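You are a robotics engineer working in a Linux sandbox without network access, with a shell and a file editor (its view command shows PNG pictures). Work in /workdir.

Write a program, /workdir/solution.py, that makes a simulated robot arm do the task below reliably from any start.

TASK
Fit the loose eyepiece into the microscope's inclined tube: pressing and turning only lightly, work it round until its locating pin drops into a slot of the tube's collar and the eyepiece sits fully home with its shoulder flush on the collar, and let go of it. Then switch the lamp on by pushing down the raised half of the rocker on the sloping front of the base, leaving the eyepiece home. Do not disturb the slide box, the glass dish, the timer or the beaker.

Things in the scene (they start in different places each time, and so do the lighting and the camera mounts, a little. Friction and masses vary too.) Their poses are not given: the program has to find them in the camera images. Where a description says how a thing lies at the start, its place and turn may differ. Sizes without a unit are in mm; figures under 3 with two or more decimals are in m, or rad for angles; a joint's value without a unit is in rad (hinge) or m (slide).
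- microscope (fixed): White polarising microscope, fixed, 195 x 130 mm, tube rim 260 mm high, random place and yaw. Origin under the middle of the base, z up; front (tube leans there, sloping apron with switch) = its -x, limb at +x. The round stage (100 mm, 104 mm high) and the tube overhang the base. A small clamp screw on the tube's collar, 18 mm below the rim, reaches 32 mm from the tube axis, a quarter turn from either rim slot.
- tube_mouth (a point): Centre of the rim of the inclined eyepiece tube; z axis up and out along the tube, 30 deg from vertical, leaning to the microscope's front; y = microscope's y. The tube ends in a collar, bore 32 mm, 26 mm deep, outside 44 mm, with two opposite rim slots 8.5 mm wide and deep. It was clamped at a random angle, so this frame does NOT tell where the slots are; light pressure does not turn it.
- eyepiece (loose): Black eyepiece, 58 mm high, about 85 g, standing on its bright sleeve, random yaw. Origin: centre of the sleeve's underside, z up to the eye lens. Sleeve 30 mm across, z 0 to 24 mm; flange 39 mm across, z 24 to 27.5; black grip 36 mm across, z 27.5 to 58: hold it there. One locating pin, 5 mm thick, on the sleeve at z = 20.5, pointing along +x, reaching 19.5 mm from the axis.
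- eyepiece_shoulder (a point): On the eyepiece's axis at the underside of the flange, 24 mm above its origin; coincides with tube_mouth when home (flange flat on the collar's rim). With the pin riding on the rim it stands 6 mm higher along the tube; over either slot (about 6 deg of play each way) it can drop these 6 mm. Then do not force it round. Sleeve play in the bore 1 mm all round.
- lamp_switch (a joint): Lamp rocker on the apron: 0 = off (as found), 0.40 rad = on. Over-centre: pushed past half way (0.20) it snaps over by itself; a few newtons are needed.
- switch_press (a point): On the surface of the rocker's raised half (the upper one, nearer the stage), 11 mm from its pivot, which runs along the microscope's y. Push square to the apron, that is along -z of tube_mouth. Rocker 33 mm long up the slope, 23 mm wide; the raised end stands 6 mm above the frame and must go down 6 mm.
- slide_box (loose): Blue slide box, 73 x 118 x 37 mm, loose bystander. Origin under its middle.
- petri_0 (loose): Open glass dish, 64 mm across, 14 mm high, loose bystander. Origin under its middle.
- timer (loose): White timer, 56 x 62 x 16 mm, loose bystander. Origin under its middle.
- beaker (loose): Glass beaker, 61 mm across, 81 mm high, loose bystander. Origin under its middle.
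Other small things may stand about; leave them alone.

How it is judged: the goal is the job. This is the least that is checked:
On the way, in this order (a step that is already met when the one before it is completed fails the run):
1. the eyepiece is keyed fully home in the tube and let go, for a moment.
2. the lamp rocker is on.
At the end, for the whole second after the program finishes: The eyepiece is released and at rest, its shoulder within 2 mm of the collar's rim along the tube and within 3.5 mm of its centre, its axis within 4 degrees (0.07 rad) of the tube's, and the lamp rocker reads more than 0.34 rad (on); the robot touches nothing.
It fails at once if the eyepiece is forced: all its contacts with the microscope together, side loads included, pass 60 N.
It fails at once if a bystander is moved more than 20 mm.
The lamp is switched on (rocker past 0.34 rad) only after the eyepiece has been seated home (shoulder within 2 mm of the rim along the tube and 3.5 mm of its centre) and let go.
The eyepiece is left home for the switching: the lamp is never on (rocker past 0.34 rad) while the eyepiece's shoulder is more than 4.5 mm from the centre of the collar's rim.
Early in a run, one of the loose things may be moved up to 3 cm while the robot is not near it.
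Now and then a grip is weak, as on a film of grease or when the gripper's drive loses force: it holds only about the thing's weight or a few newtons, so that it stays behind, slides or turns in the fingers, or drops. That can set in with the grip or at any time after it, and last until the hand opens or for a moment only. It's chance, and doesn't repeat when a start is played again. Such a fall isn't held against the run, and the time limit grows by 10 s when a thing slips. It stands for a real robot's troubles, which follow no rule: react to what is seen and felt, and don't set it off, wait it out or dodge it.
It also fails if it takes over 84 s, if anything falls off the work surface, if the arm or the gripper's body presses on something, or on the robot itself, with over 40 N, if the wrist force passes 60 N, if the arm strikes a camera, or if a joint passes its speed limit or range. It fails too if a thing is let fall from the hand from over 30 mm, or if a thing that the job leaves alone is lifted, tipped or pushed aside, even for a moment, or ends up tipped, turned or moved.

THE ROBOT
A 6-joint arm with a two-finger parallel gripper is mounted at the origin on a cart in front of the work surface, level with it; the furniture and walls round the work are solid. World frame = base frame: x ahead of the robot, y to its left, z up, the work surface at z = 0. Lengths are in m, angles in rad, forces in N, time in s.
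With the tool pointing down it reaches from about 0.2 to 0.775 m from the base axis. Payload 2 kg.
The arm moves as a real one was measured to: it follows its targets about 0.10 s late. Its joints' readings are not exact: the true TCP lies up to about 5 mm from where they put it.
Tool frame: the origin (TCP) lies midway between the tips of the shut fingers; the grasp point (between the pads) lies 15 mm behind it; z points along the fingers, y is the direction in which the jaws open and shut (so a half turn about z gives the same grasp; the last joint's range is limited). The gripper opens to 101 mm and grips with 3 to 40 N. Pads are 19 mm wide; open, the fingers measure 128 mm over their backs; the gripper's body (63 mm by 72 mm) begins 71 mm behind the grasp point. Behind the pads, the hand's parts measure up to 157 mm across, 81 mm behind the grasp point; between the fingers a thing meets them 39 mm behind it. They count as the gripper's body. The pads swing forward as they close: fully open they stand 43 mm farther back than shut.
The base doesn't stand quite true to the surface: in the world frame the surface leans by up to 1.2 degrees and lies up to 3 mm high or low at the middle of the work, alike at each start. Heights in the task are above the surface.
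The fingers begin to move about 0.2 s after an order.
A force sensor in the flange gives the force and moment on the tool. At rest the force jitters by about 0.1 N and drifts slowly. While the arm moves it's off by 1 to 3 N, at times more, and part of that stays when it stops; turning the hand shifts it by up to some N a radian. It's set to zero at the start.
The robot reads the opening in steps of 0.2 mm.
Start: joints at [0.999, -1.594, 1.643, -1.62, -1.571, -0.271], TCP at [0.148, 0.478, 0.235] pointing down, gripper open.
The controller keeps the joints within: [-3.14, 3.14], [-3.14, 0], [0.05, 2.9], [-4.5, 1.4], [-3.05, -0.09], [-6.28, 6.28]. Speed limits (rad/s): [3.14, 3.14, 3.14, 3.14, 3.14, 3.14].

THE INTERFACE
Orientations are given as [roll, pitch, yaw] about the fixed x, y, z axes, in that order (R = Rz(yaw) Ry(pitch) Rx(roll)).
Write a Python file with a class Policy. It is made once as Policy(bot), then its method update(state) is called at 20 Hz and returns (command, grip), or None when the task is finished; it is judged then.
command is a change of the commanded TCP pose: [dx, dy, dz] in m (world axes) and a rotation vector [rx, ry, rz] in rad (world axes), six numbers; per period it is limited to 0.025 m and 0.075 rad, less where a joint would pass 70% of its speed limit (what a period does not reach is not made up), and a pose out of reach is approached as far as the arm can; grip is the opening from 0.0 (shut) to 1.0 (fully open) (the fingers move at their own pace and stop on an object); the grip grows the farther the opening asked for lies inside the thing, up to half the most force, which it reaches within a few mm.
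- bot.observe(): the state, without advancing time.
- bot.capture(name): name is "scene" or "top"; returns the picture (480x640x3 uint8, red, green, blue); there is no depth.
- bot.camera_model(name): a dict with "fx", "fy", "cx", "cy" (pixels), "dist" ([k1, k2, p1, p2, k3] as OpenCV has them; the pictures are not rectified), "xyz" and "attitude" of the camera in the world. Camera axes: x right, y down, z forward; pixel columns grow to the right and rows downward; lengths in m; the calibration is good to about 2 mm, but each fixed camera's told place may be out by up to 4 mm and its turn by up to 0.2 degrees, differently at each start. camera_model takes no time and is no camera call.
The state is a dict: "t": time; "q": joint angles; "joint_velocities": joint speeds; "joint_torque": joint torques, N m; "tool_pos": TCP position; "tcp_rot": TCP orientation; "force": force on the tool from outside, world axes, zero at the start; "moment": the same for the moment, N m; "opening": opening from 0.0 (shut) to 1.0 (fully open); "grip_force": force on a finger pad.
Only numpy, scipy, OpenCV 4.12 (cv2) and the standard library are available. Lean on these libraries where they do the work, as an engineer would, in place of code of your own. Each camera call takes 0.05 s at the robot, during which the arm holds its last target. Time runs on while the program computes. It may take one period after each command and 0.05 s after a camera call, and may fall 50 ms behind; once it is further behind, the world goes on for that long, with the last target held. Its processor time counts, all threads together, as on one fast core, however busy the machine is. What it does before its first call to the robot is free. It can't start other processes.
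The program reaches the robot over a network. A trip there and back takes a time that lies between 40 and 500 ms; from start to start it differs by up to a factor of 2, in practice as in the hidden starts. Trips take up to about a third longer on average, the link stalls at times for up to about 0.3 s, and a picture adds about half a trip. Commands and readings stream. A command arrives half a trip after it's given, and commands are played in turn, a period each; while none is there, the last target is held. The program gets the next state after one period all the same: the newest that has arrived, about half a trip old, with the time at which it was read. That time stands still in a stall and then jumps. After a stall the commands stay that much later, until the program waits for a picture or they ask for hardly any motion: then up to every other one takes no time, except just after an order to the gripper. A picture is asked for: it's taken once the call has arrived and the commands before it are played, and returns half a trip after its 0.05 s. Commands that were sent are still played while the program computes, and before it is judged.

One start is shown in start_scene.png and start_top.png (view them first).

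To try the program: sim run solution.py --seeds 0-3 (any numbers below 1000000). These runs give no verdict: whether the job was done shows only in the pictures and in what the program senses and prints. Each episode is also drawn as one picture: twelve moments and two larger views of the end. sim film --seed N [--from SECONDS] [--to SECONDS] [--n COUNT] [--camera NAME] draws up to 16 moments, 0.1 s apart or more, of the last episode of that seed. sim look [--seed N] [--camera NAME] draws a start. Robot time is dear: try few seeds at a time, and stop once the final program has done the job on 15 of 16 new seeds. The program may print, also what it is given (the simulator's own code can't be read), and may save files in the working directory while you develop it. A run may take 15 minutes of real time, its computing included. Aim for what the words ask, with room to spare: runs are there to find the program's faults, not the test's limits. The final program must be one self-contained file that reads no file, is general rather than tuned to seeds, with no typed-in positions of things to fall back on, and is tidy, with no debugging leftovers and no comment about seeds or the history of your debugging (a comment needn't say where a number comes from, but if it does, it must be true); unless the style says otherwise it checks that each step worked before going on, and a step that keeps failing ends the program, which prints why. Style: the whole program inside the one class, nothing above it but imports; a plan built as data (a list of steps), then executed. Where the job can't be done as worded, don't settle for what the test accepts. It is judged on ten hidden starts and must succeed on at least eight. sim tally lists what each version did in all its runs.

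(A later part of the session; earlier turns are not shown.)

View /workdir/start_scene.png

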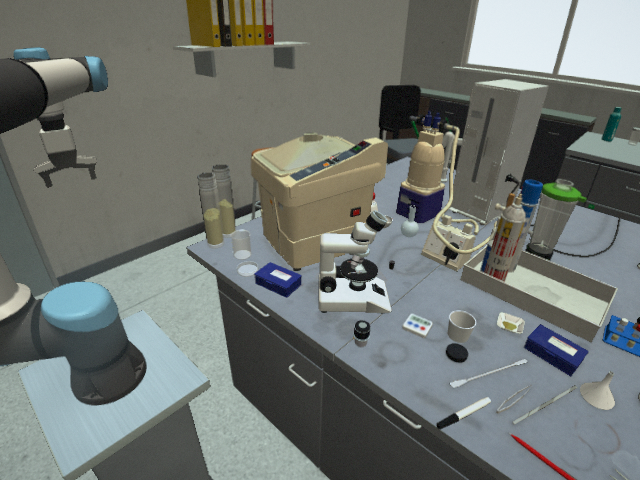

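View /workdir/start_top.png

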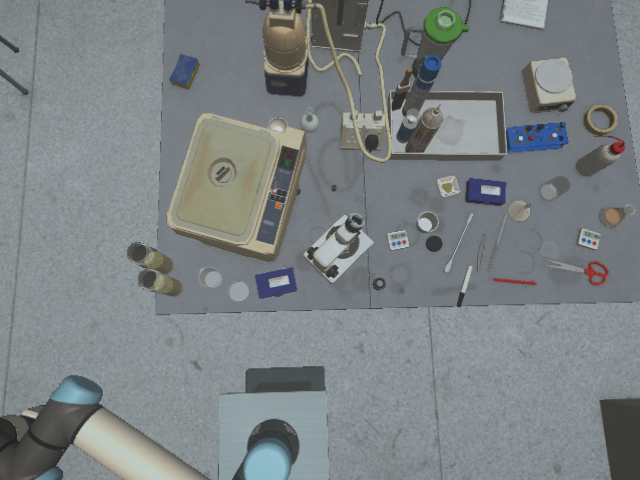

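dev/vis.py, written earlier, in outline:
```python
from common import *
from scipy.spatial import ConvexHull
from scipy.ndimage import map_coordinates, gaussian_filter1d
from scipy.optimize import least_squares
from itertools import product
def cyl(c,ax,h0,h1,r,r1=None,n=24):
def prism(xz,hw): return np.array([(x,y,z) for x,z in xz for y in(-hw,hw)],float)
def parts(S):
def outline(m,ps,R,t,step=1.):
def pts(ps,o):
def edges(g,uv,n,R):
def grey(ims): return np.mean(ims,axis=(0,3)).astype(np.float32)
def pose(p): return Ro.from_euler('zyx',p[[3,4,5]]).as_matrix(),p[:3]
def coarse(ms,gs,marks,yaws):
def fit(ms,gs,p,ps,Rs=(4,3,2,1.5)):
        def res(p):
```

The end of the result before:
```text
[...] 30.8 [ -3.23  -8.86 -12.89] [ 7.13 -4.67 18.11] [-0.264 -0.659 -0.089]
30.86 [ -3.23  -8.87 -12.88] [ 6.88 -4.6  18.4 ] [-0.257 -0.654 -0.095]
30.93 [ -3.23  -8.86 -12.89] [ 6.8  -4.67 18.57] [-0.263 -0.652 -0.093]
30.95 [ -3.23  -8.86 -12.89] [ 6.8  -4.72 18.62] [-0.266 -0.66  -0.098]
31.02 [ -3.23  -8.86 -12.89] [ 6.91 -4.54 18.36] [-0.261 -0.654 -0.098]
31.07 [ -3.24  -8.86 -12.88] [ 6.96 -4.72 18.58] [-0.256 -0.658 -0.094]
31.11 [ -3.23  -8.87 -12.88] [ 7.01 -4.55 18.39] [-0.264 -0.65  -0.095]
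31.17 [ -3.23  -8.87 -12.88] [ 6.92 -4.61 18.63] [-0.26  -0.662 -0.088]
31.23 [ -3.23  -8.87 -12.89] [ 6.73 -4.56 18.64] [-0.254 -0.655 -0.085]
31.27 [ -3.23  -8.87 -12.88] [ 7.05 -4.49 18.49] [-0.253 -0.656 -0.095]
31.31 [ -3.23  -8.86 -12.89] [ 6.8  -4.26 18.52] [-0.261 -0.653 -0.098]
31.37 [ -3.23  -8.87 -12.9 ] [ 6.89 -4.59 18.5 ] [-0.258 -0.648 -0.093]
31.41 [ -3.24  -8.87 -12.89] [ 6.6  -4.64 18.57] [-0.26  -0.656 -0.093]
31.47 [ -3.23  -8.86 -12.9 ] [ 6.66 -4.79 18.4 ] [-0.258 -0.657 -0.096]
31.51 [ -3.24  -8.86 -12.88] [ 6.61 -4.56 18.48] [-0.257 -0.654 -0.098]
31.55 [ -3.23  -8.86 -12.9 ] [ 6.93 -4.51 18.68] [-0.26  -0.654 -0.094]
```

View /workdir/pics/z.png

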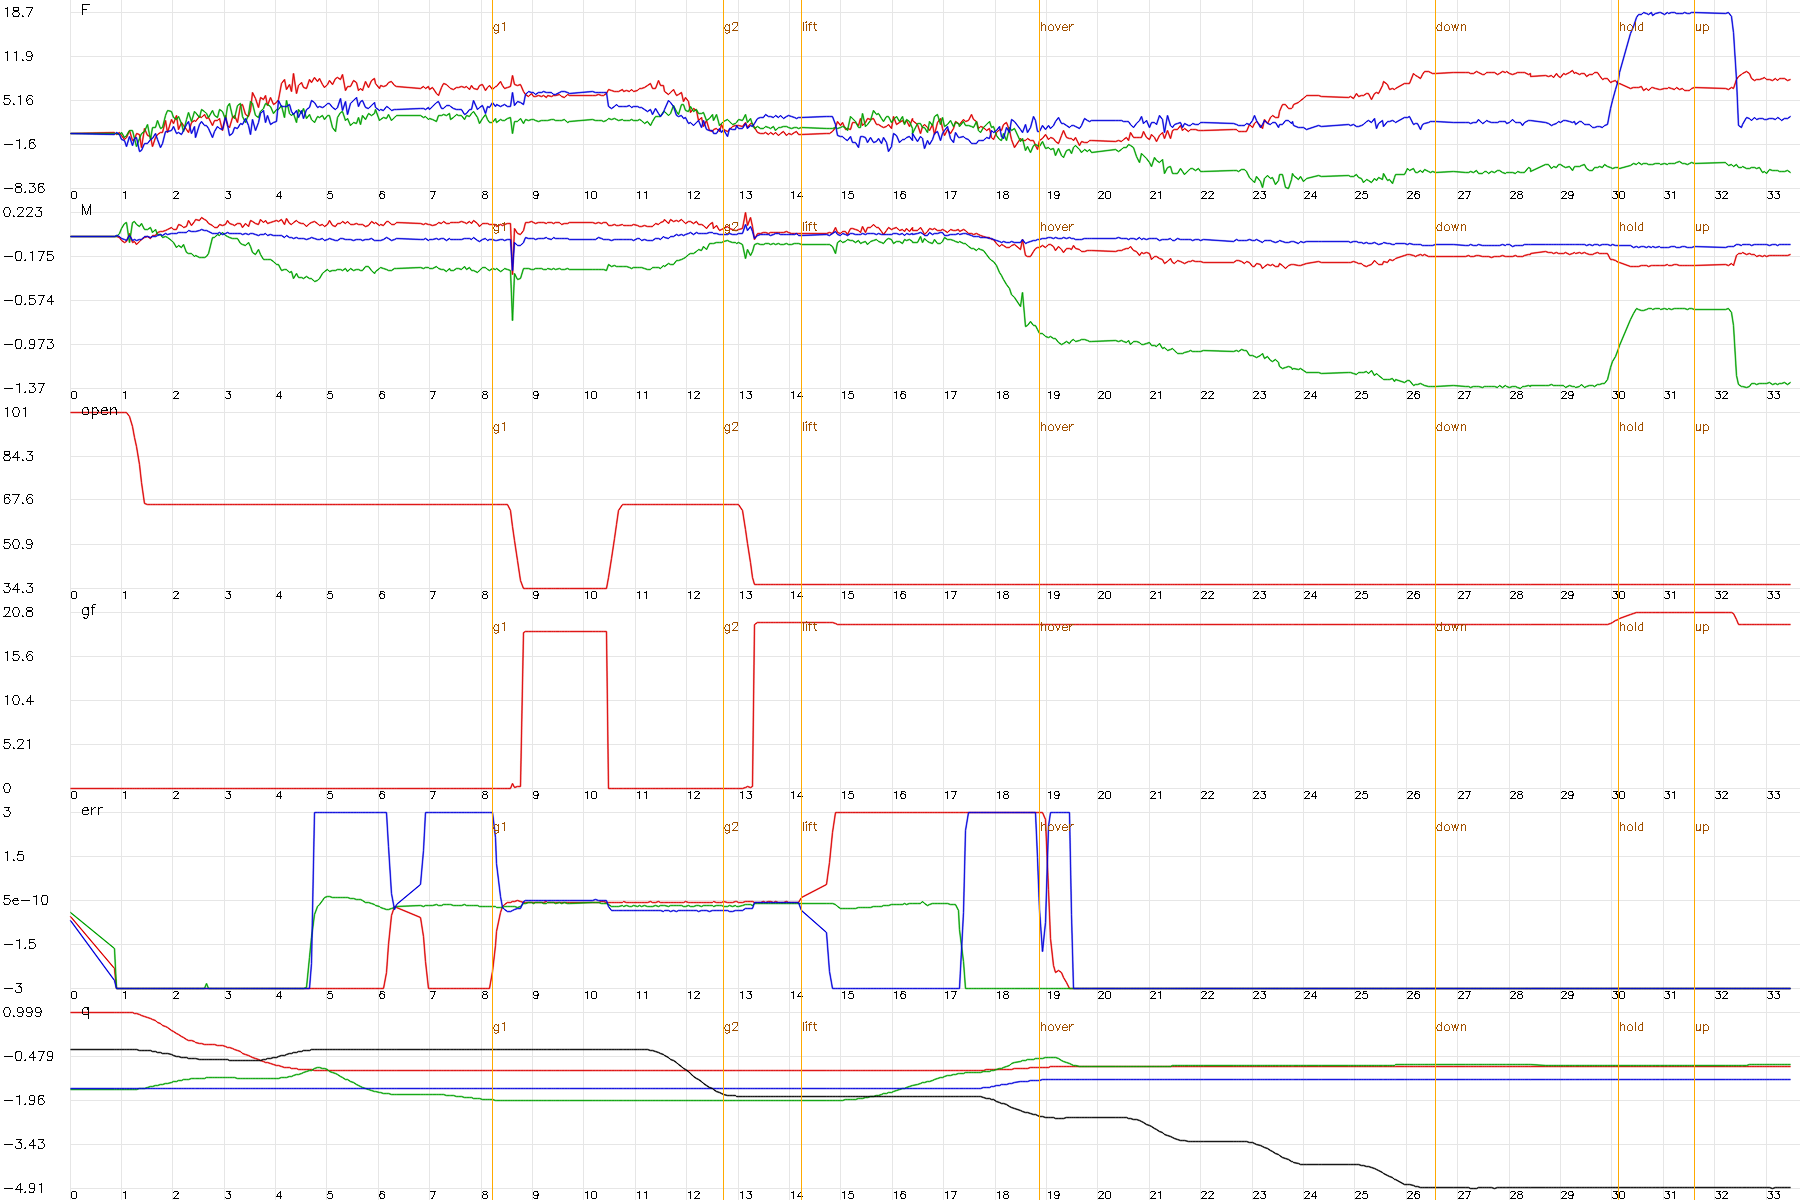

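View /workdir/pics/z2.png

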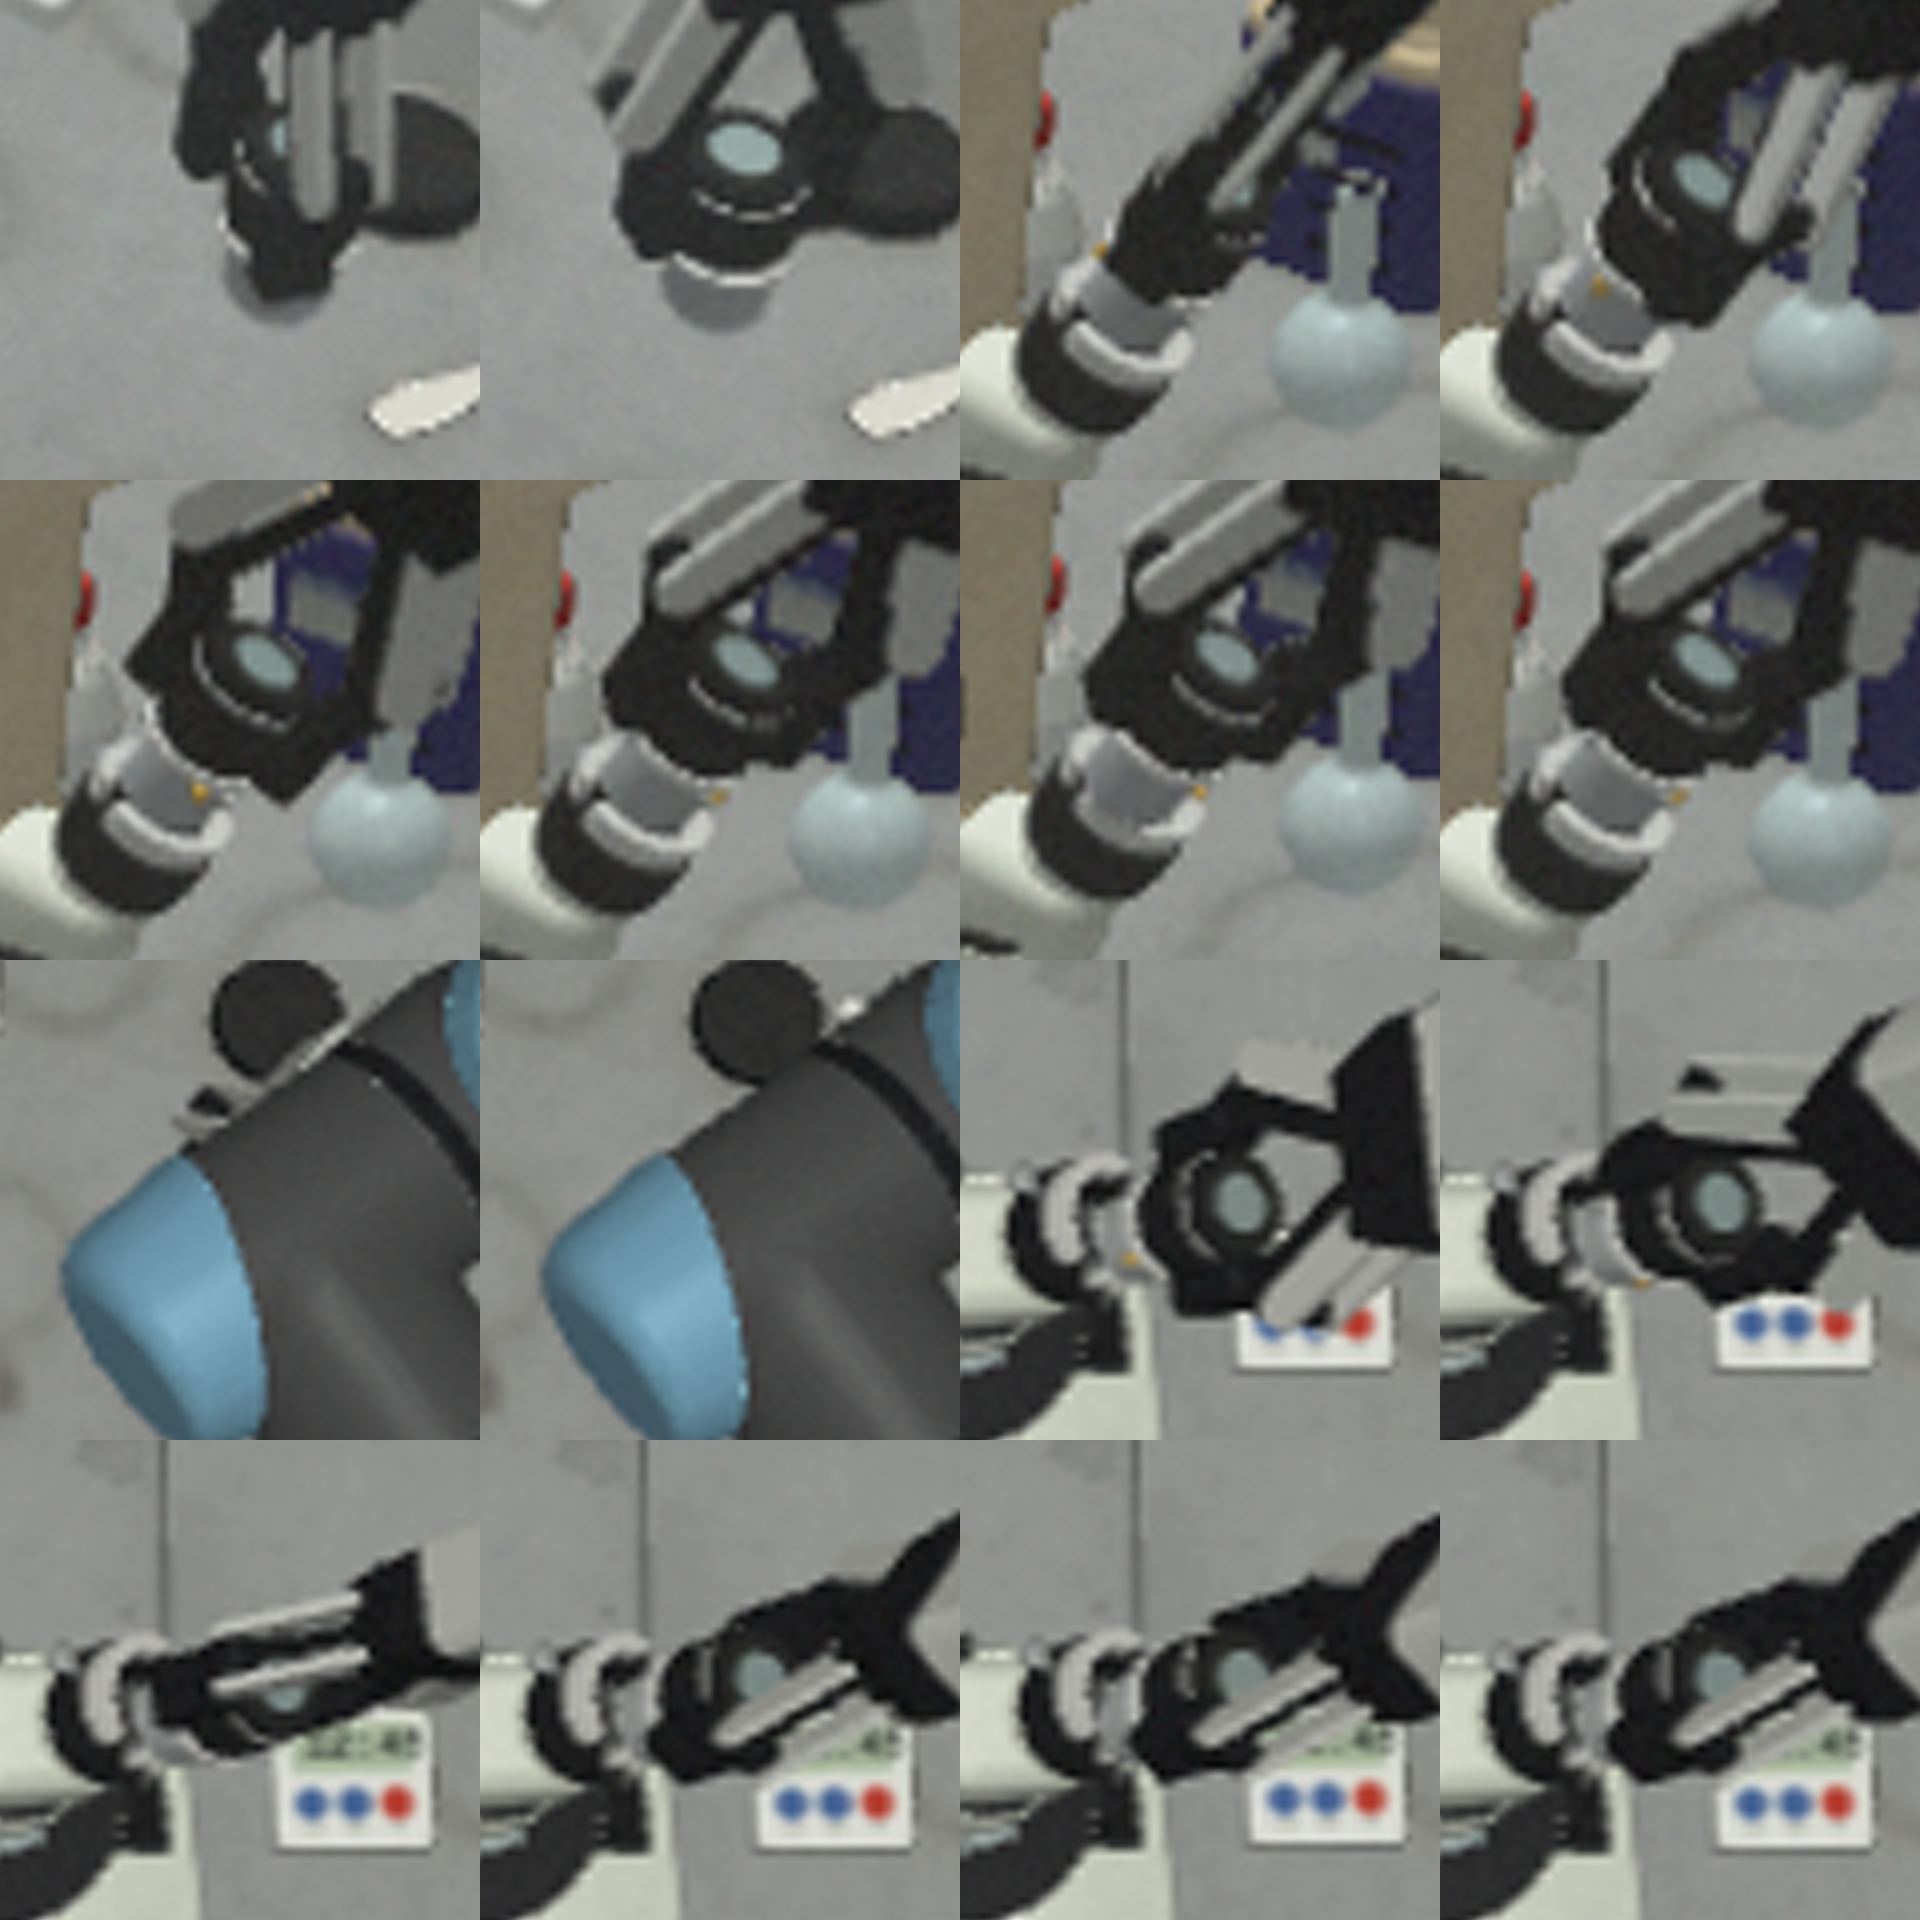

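```bash
cd /workdir/dev; cat >> common.py <<'E'
def ik(p,z):
    """elbow-up UR ik from TCP position and tool z; returns q1..q5, reach"""
    w=p-z*(.2334+.0996);q1=np.arctan2(w[1],w[0])-np.arcsin(.1333/np.hypot(*w[:2]))
    er=np.array([np.cos(q1),np.sin(q1),0]);n=np.array([-np.sin(q1),np.cos(q1),0])
    d=np.cross(z,n);d/=np.linalg.norm(d);w1=w-.0997*d-.1333*n-[0,0,.1625]
    L=np.linalg.norm(w1);c=(L*L-.425**2-.3922**2)/2/.425/.3922
    return q1,L,np.arccos(np.clip(c,-1,1)),w,w1+[0,0,.1625]
E
python3 - <<'E'
from vis import *
np.set_printoptions(precision=3,suppress=True,linewidth=170)
print(ik(np.array([.1481,.4775,.235]),np.array([0,0,-1.])))
S,Pz=pickle.load(open('ba.pkl','rb'))
for s,p in enumerate(Pz):
    R,t=pose(p);m=t+R@[-.0527,0,.26];ax=R@AX;sw=t+R@[-.059,0,.039]
    o=[]
    for tilt in(30,40):
        a=R@[-np.sin(np.radians(tilt)),0,np.cos(np.radians(tilt))];o+=[ik(sw+a*.04,-a)[1],*ik(sw,-a)[3]]
    print(s,p[:2],round(np.degrees(p[3])),np.array([ik(m+ax*(h+.006),-ax)[1] for h in(0,.024,.04,.06)]),np.array(o))
d=load(0);ms=[d['scene_m'],d['top_m']]
for n,a,b in[('can top',(511,174),(459,103)),('blue',(525,163),(453,53)),('green',(553,168),(465,15)),('cup',(464,302),(441,219)),('centrifuge',(375,130),(318,125)),('tubes',(199,178),(160,269)),('bulb',(409,194),(327,104))]: print(n,tri(ms,[a,b]))
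E
```

```text
(np.float64(1.0001504639013992), np.float64(0.5571913216571115), np.float64(1.6428016318875085), array([0.148, 0.477, 0.568]), array([0.206, 0.322, 0.568]))
0 [ 0.581 -0.217] 95 [0.774 0.793 0.805 0.821] [ 0.7    0.602 -0.44   0.33   0.736  0.606 -0.488  0.297]
1 [ 0.582 -0.15 ] 138 [0.828 0.849 0.863 0.88 ] [ 0.767  0.746 -0.301  0.329  0.818  0.782 -0.333  0.296]
2 [ 0.553 -0.208] 99 [0.758 0.777 0.79  0.806] [ 0.684  0.586 -0.431  0.326  0.723  0.594 -0.478  0.293]
3 [ 0.544 -0.216] 121 [0.802 0.822 0.836 0.853] [ 0.736  0.659 -0.407  0.328  0.785  0.684 -0.448  0.295]
4 [ 0.604 -0.194] 98 [0.784 0.802 0.815 0.831] [ 0.712  0.636 -0.415  0.329  0.749  0.642 -0.463  0.296]
5 [ 0.598 -0.165] 108 [0.79  0.809 0.822 0.839] [ 0.721  0.664 -0.379  0.329  0.761  0.679 -0.424  0.296]
6 [ 0.472 -0.215] 112 [0.74  0.76  0.775 0.792] [ 0.663  0.554 -0.423  0.333  0.709  0.572 -0.467  0.3  ]
7 [ 0.582 -0.16 ] 105 [0.771 0.79  0.803 0.819] [ 0.698  0.639 -0.377  0.33   0.737  0.651 -0.423  0.297]
8 [ 0.565 -0.152] 131 [0.808 0.828 0.842 0.86 ] [ 0.742  0.709 -0.322  0.331  0.792  0.741 -0.359  0.298]
9 [ 0.604 -0.209] 130 [0.86  0.88  0.894 0.911] [ 0.8    0.747 -0.382  0.331  0.851  0.778 -0.418  0.298]
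10 [ 0.611 -0.219] 101 [0.811 0.83  0.842 0.858] [ 0.743  0.655 -0.439  0.331  0.782  0.664 -0.486  0.297]
11 [ 0.538 -0.195] 96 [0.734 0.753 0.766 0.783] [ 0.656  0.561 -0.417  0.327  0.693  0.566 -0.465  0.294]
12 [ 0.537 -0.206] 103 [0.753 0.773 0.786 0.803] [ 0.68   0.584 -0.424  0.327  0.721  0.595 -0.47   0.294]
13 [ 0.604 -0.162] 106 [0.791 0.81  0.823 0.839] [ 0.722  0.667 -0.377  0.33   0.761  0.68  -0.423  0.297]
14 [ 0.597 -0.201] 137 [0.859 0.879 0.893 0.911] [ 0.8    0.76  -0.354  0.33   0.853  0.795 -0.386  0.297]
15 [ 0.587 -0.168] 96 [0.754 0.772 0.785 0.801] [ 0.679  0.612 -0.39   0.326  0.713  0.617 -0.438  0.293]
can top [ 0.903 -0.477  0.304]
blue [ 1.054 -0.474  0.288]
green [ 1.2   -0.529  0.241]
cup [ 0.652 -0.49   0.049]
centrifuge [ 0.81  -0.113  0.381]
tubes [0.471 0.294 0.253]
bulb [ 0.992 -0.142  0.122]
```

```bash
cd /workdir/dev; python3 - <<'E'
from vis import *
np.set_printoptions(precision=4,suppress=True,linewidth=170)
log,pics,info=pickle.load(open('../data/e_341938.pkl','rb'));ms=info['ms']
ims=[]
for k in range(0,4):
    im=crop(pics[k][1][0],proj(ms[0],info['e']+[0,0,.06]),60,80,8)
    for z in(0,.058):
        q=(proj(ms[0],np.r_[pics[2][2]['tool_pos'][:2],z])-proj(ms[0],info['e']+[0,0,.06])+[30,40])*8;cv2.circle(im,tuple(q.astype(int)),3,(255,0,0),-1)
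    ims.append(im);print(pics[k][2]['tool_pos'],pics[k][2]['opening']*101)
for k,c in((4,0),(6,0),(4,1),(6,1)):
    st=pics[k][2];R=Ro.from_euler('xyz',st['tcp_rot']).as_matrix();cen=proj(ms[c],st['tool_pos']-R[:,2]*.06)
    im=crop(pics[k][1][c],cen,96,128,5)
    for z in(-.03,0,.028,.054,.086,.2334):
        q=(proj(ms[c],st['tool_pos']-R[:,2]*z)-cen+[48,64])*5;cv2.circle(im,tuple(q.astype(int)),3,(255,0,0),-1)
    ims.append(im)
save('z',tile(ims,4))
E
cd ..; sim film --seed 1 --from 7 --to 16 --n 12
```

View /workdir/pics/z.png

```text
[0.1481 0.4775 0.235 ] 100.91583333333332
[ 0.5172 -0.4957  0.1197] 65.73416666666665
[ 0.5173 -0.4959  0.03  ] 34.255833333333335
[ 0.5173 -0.4959  0.03  ] 35.413124999999994
picture: /workdir/pics/part_0_1.png
```

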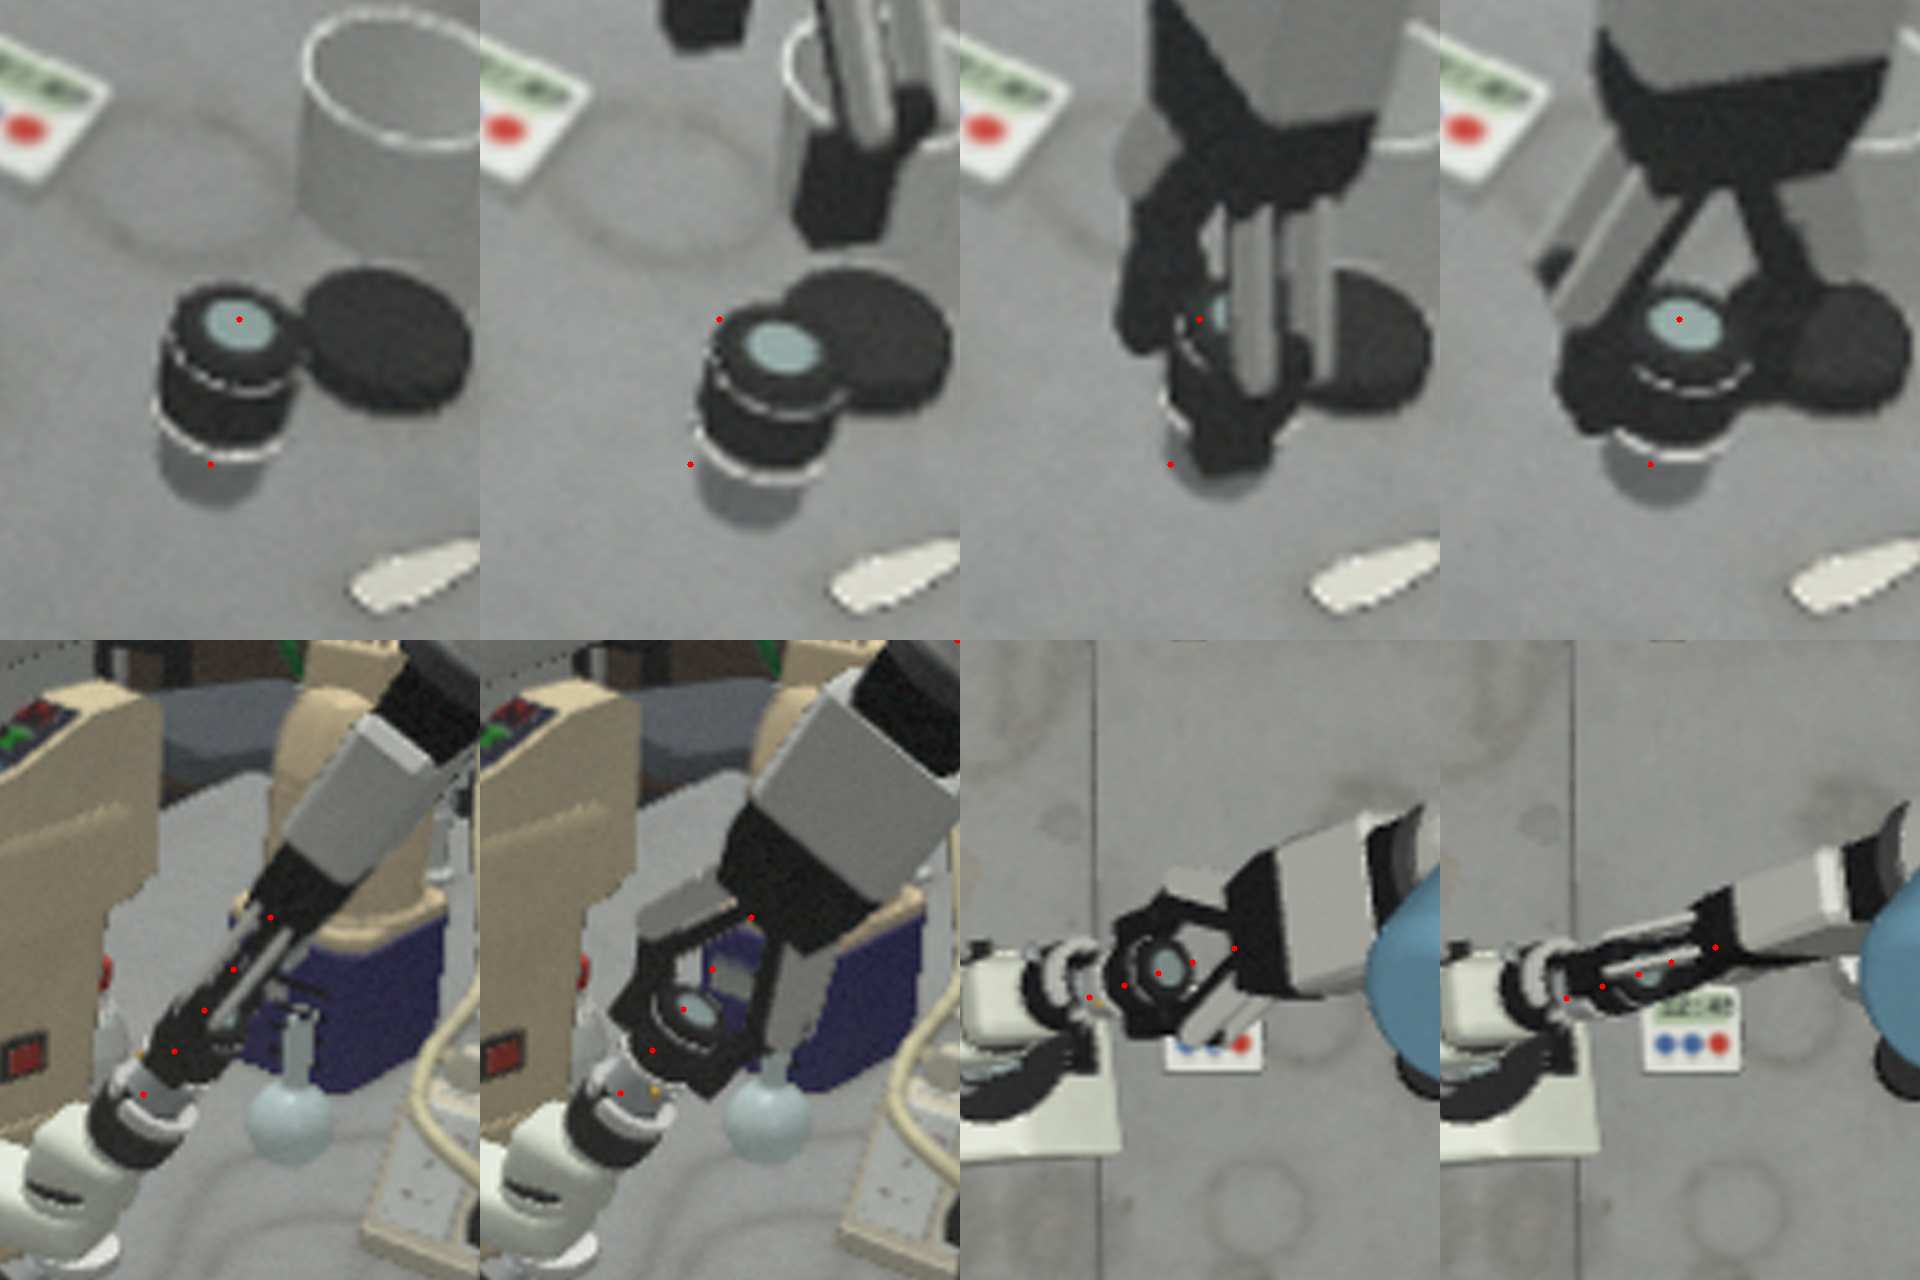

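View /workdir/pics/part_0_1.png

```bash
cd /workdir/dev; cat > slot.py <<'E'
from vis import *
np.set_printoptions(precision=3,suppress=True,linewidth=170)
S,Pz=pickle.load(open('ba.pkl','rb'))
def slot(ms,gs,p):
    R,t=pose(p);m=t+R@[-.0527,0,.26];ax=R@AX;B=np.c_[np.cross(R[:,1],ax),R[:,1],ax];th=np.radians(np.arange(0,180,2));out=[]
    for c in(0,1):
        off=p[6:8] if c else 0;c0=np.round(proj(ms[c],m)+off).astype(int);N=14
        g=(np.arange((2*N+1)*3)-1)/3-N;uv=np.dstack(np.meshgrid(g,g)).reshape(-1,2)+c0
        d=ray(ms[c],uv-off)@B;o=(ms[c]['xyz']-m)@B*1000
        at=lambda h:(o+d[:,None]*((h-o[2])/d[:,2:])[...,None])[...,:2]
        P=at(np.linspace(0,-8.5,14));r=np.linalg.norm(P,axis=2);ring=(r>16)&(r<22)
        black=np.linalg.norm(at(np.linspace(-8.5,-30,20)),axis=2).min(1)<22
        k=ring.any(1)&black
        blocked=((abs(P[k]@np.array([-np.sin(th),np.cos(th)]))>4.25)&ring[k][...,None]).any(1)
        new=np.zeros((len(uv),len(th)),np.float32);new[k]=~blocked
        pix=lambda a:cv2.GaussianBlur(a.reshape(2*N+1,3,2*N+1,3,-1).mean((1,3)).astype(np.float32),(0,0),.4).reshape((2*N+1)**2,-1)
        new=pix(new);base=pix((black&~k)*1.);gr=pix(ring.any(1)*1.)
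        I=gs[c][c0[1]-N:c0[1]+N+1,c0[0]-N:c0[0]+N+1].reshape(-1,1)
        lo=np.percentile(I[base>.9],40);hi=np.percentile(I[gr>.9],45);dark=np.clip((hi-I)/(hi-lo),0,1)
        out.append((new*(2*(dark-base)-new)).sum(0))
    return th,out
if __name__=='__main__':
  ims=[]
  for s in range(16):
    d=load(s);ms=[d['scene_m'],d['top_m']];gs=[grey(d['scene'][:1]),grey(d['top'][:1])];p=Pz[s]
    th,o=slot(ms,gs,p);T=o[0]+o[1];i=T.argmax();far=abs((th-th[i]+np.pi/2)%np.pi-np.pi/2)>.35
    print(s,np.degrees([th[i],th[o[0].argmax()],th[o[1].argmax()]]),np.array([T[i],T[far].max(),o[0].max(),o[1].max()]))
    R,t=pose(p);m=t+R@[-.0527,0,.26];ax=R@AX;u=np.cross(R[:,1],ax)*np.cos(th[i])+R[:,1]*np.sin(th[i])
    for c,n in enumerate(('scene','top')):
        cen=proj(ms[c],m-ax*.008)+(p[6:8] if c else 0);im=crop(d[n][0],cen,30,30,8)
        for sg in(-1,1):
            q=(proj(ms[c],m+sg*u*.019)+(p[6:8] if c else 0)-cen+15)*8;cv2.circle(im,tuple(q.astype(int)),3,(255,0,0),-1)
        ims.append(im)
  save('z',tile(ims,8))
E
python3 slot.py
```

View /workdir/pics/z.png

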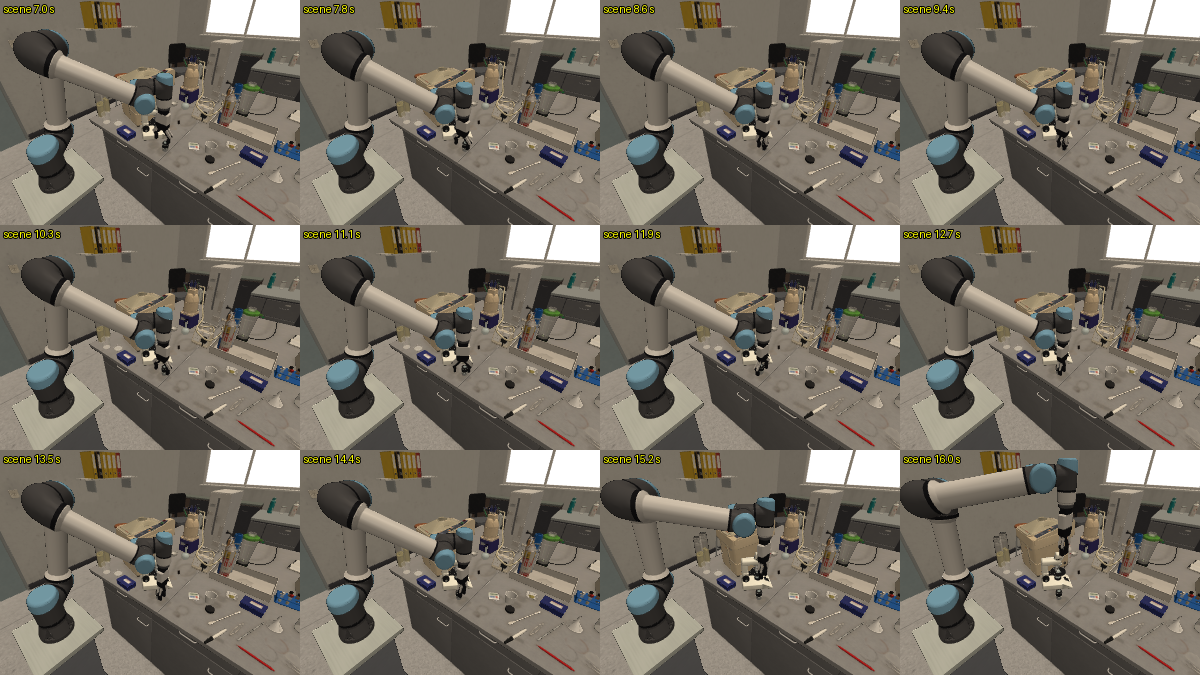

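```text
0 [54. 56. 54.] [13.445 -9.227  6.639  6.986]
1 [144. 142. 144.] [ 1.976 -1.829  0.12   1.865]
2 [18. 16. 18.] [ 8.947 -8.69   0.544  8.475]
3 [108. 108. 106.] [ 6.399 -3.704  6.197  0.253]
4 [20. 22. 18.] [10.936 -7.074  1.015 10.043]
5 [102. 102. 106.] [ 6.539 -2.681  6.535  0.052]
6 [84. 84. 84.] [ 9.16  -6.625  7.032  2.128]
7 [146. 146. 146.] [ 6.26  -5.725  1.819  4.442]
8 [64. 64. 64.] [11.942 -2.067  9.501  2.441]
9 [38. 38. 40.] [ 5.238 -1.495  4.907  0.474]
10 [4. 6. 4.] [ 9.931 -4.043  0.349  9.655]
11 [120. 120. 118.] [ 4.046 -9.341  3.069  0.995]
12 [152. 152. 152.] [ 4.892 -7.035  2.062  2.83 ]
13 [108. 108. 112.] [ 8.865 -5.92   7.778  1.141]
14 [44. 44. 44.] [11.813  0.02   7.995  3.817]
15 [12. 12. 12.] [ 6.993 -5.939  0.379  6.614]
```

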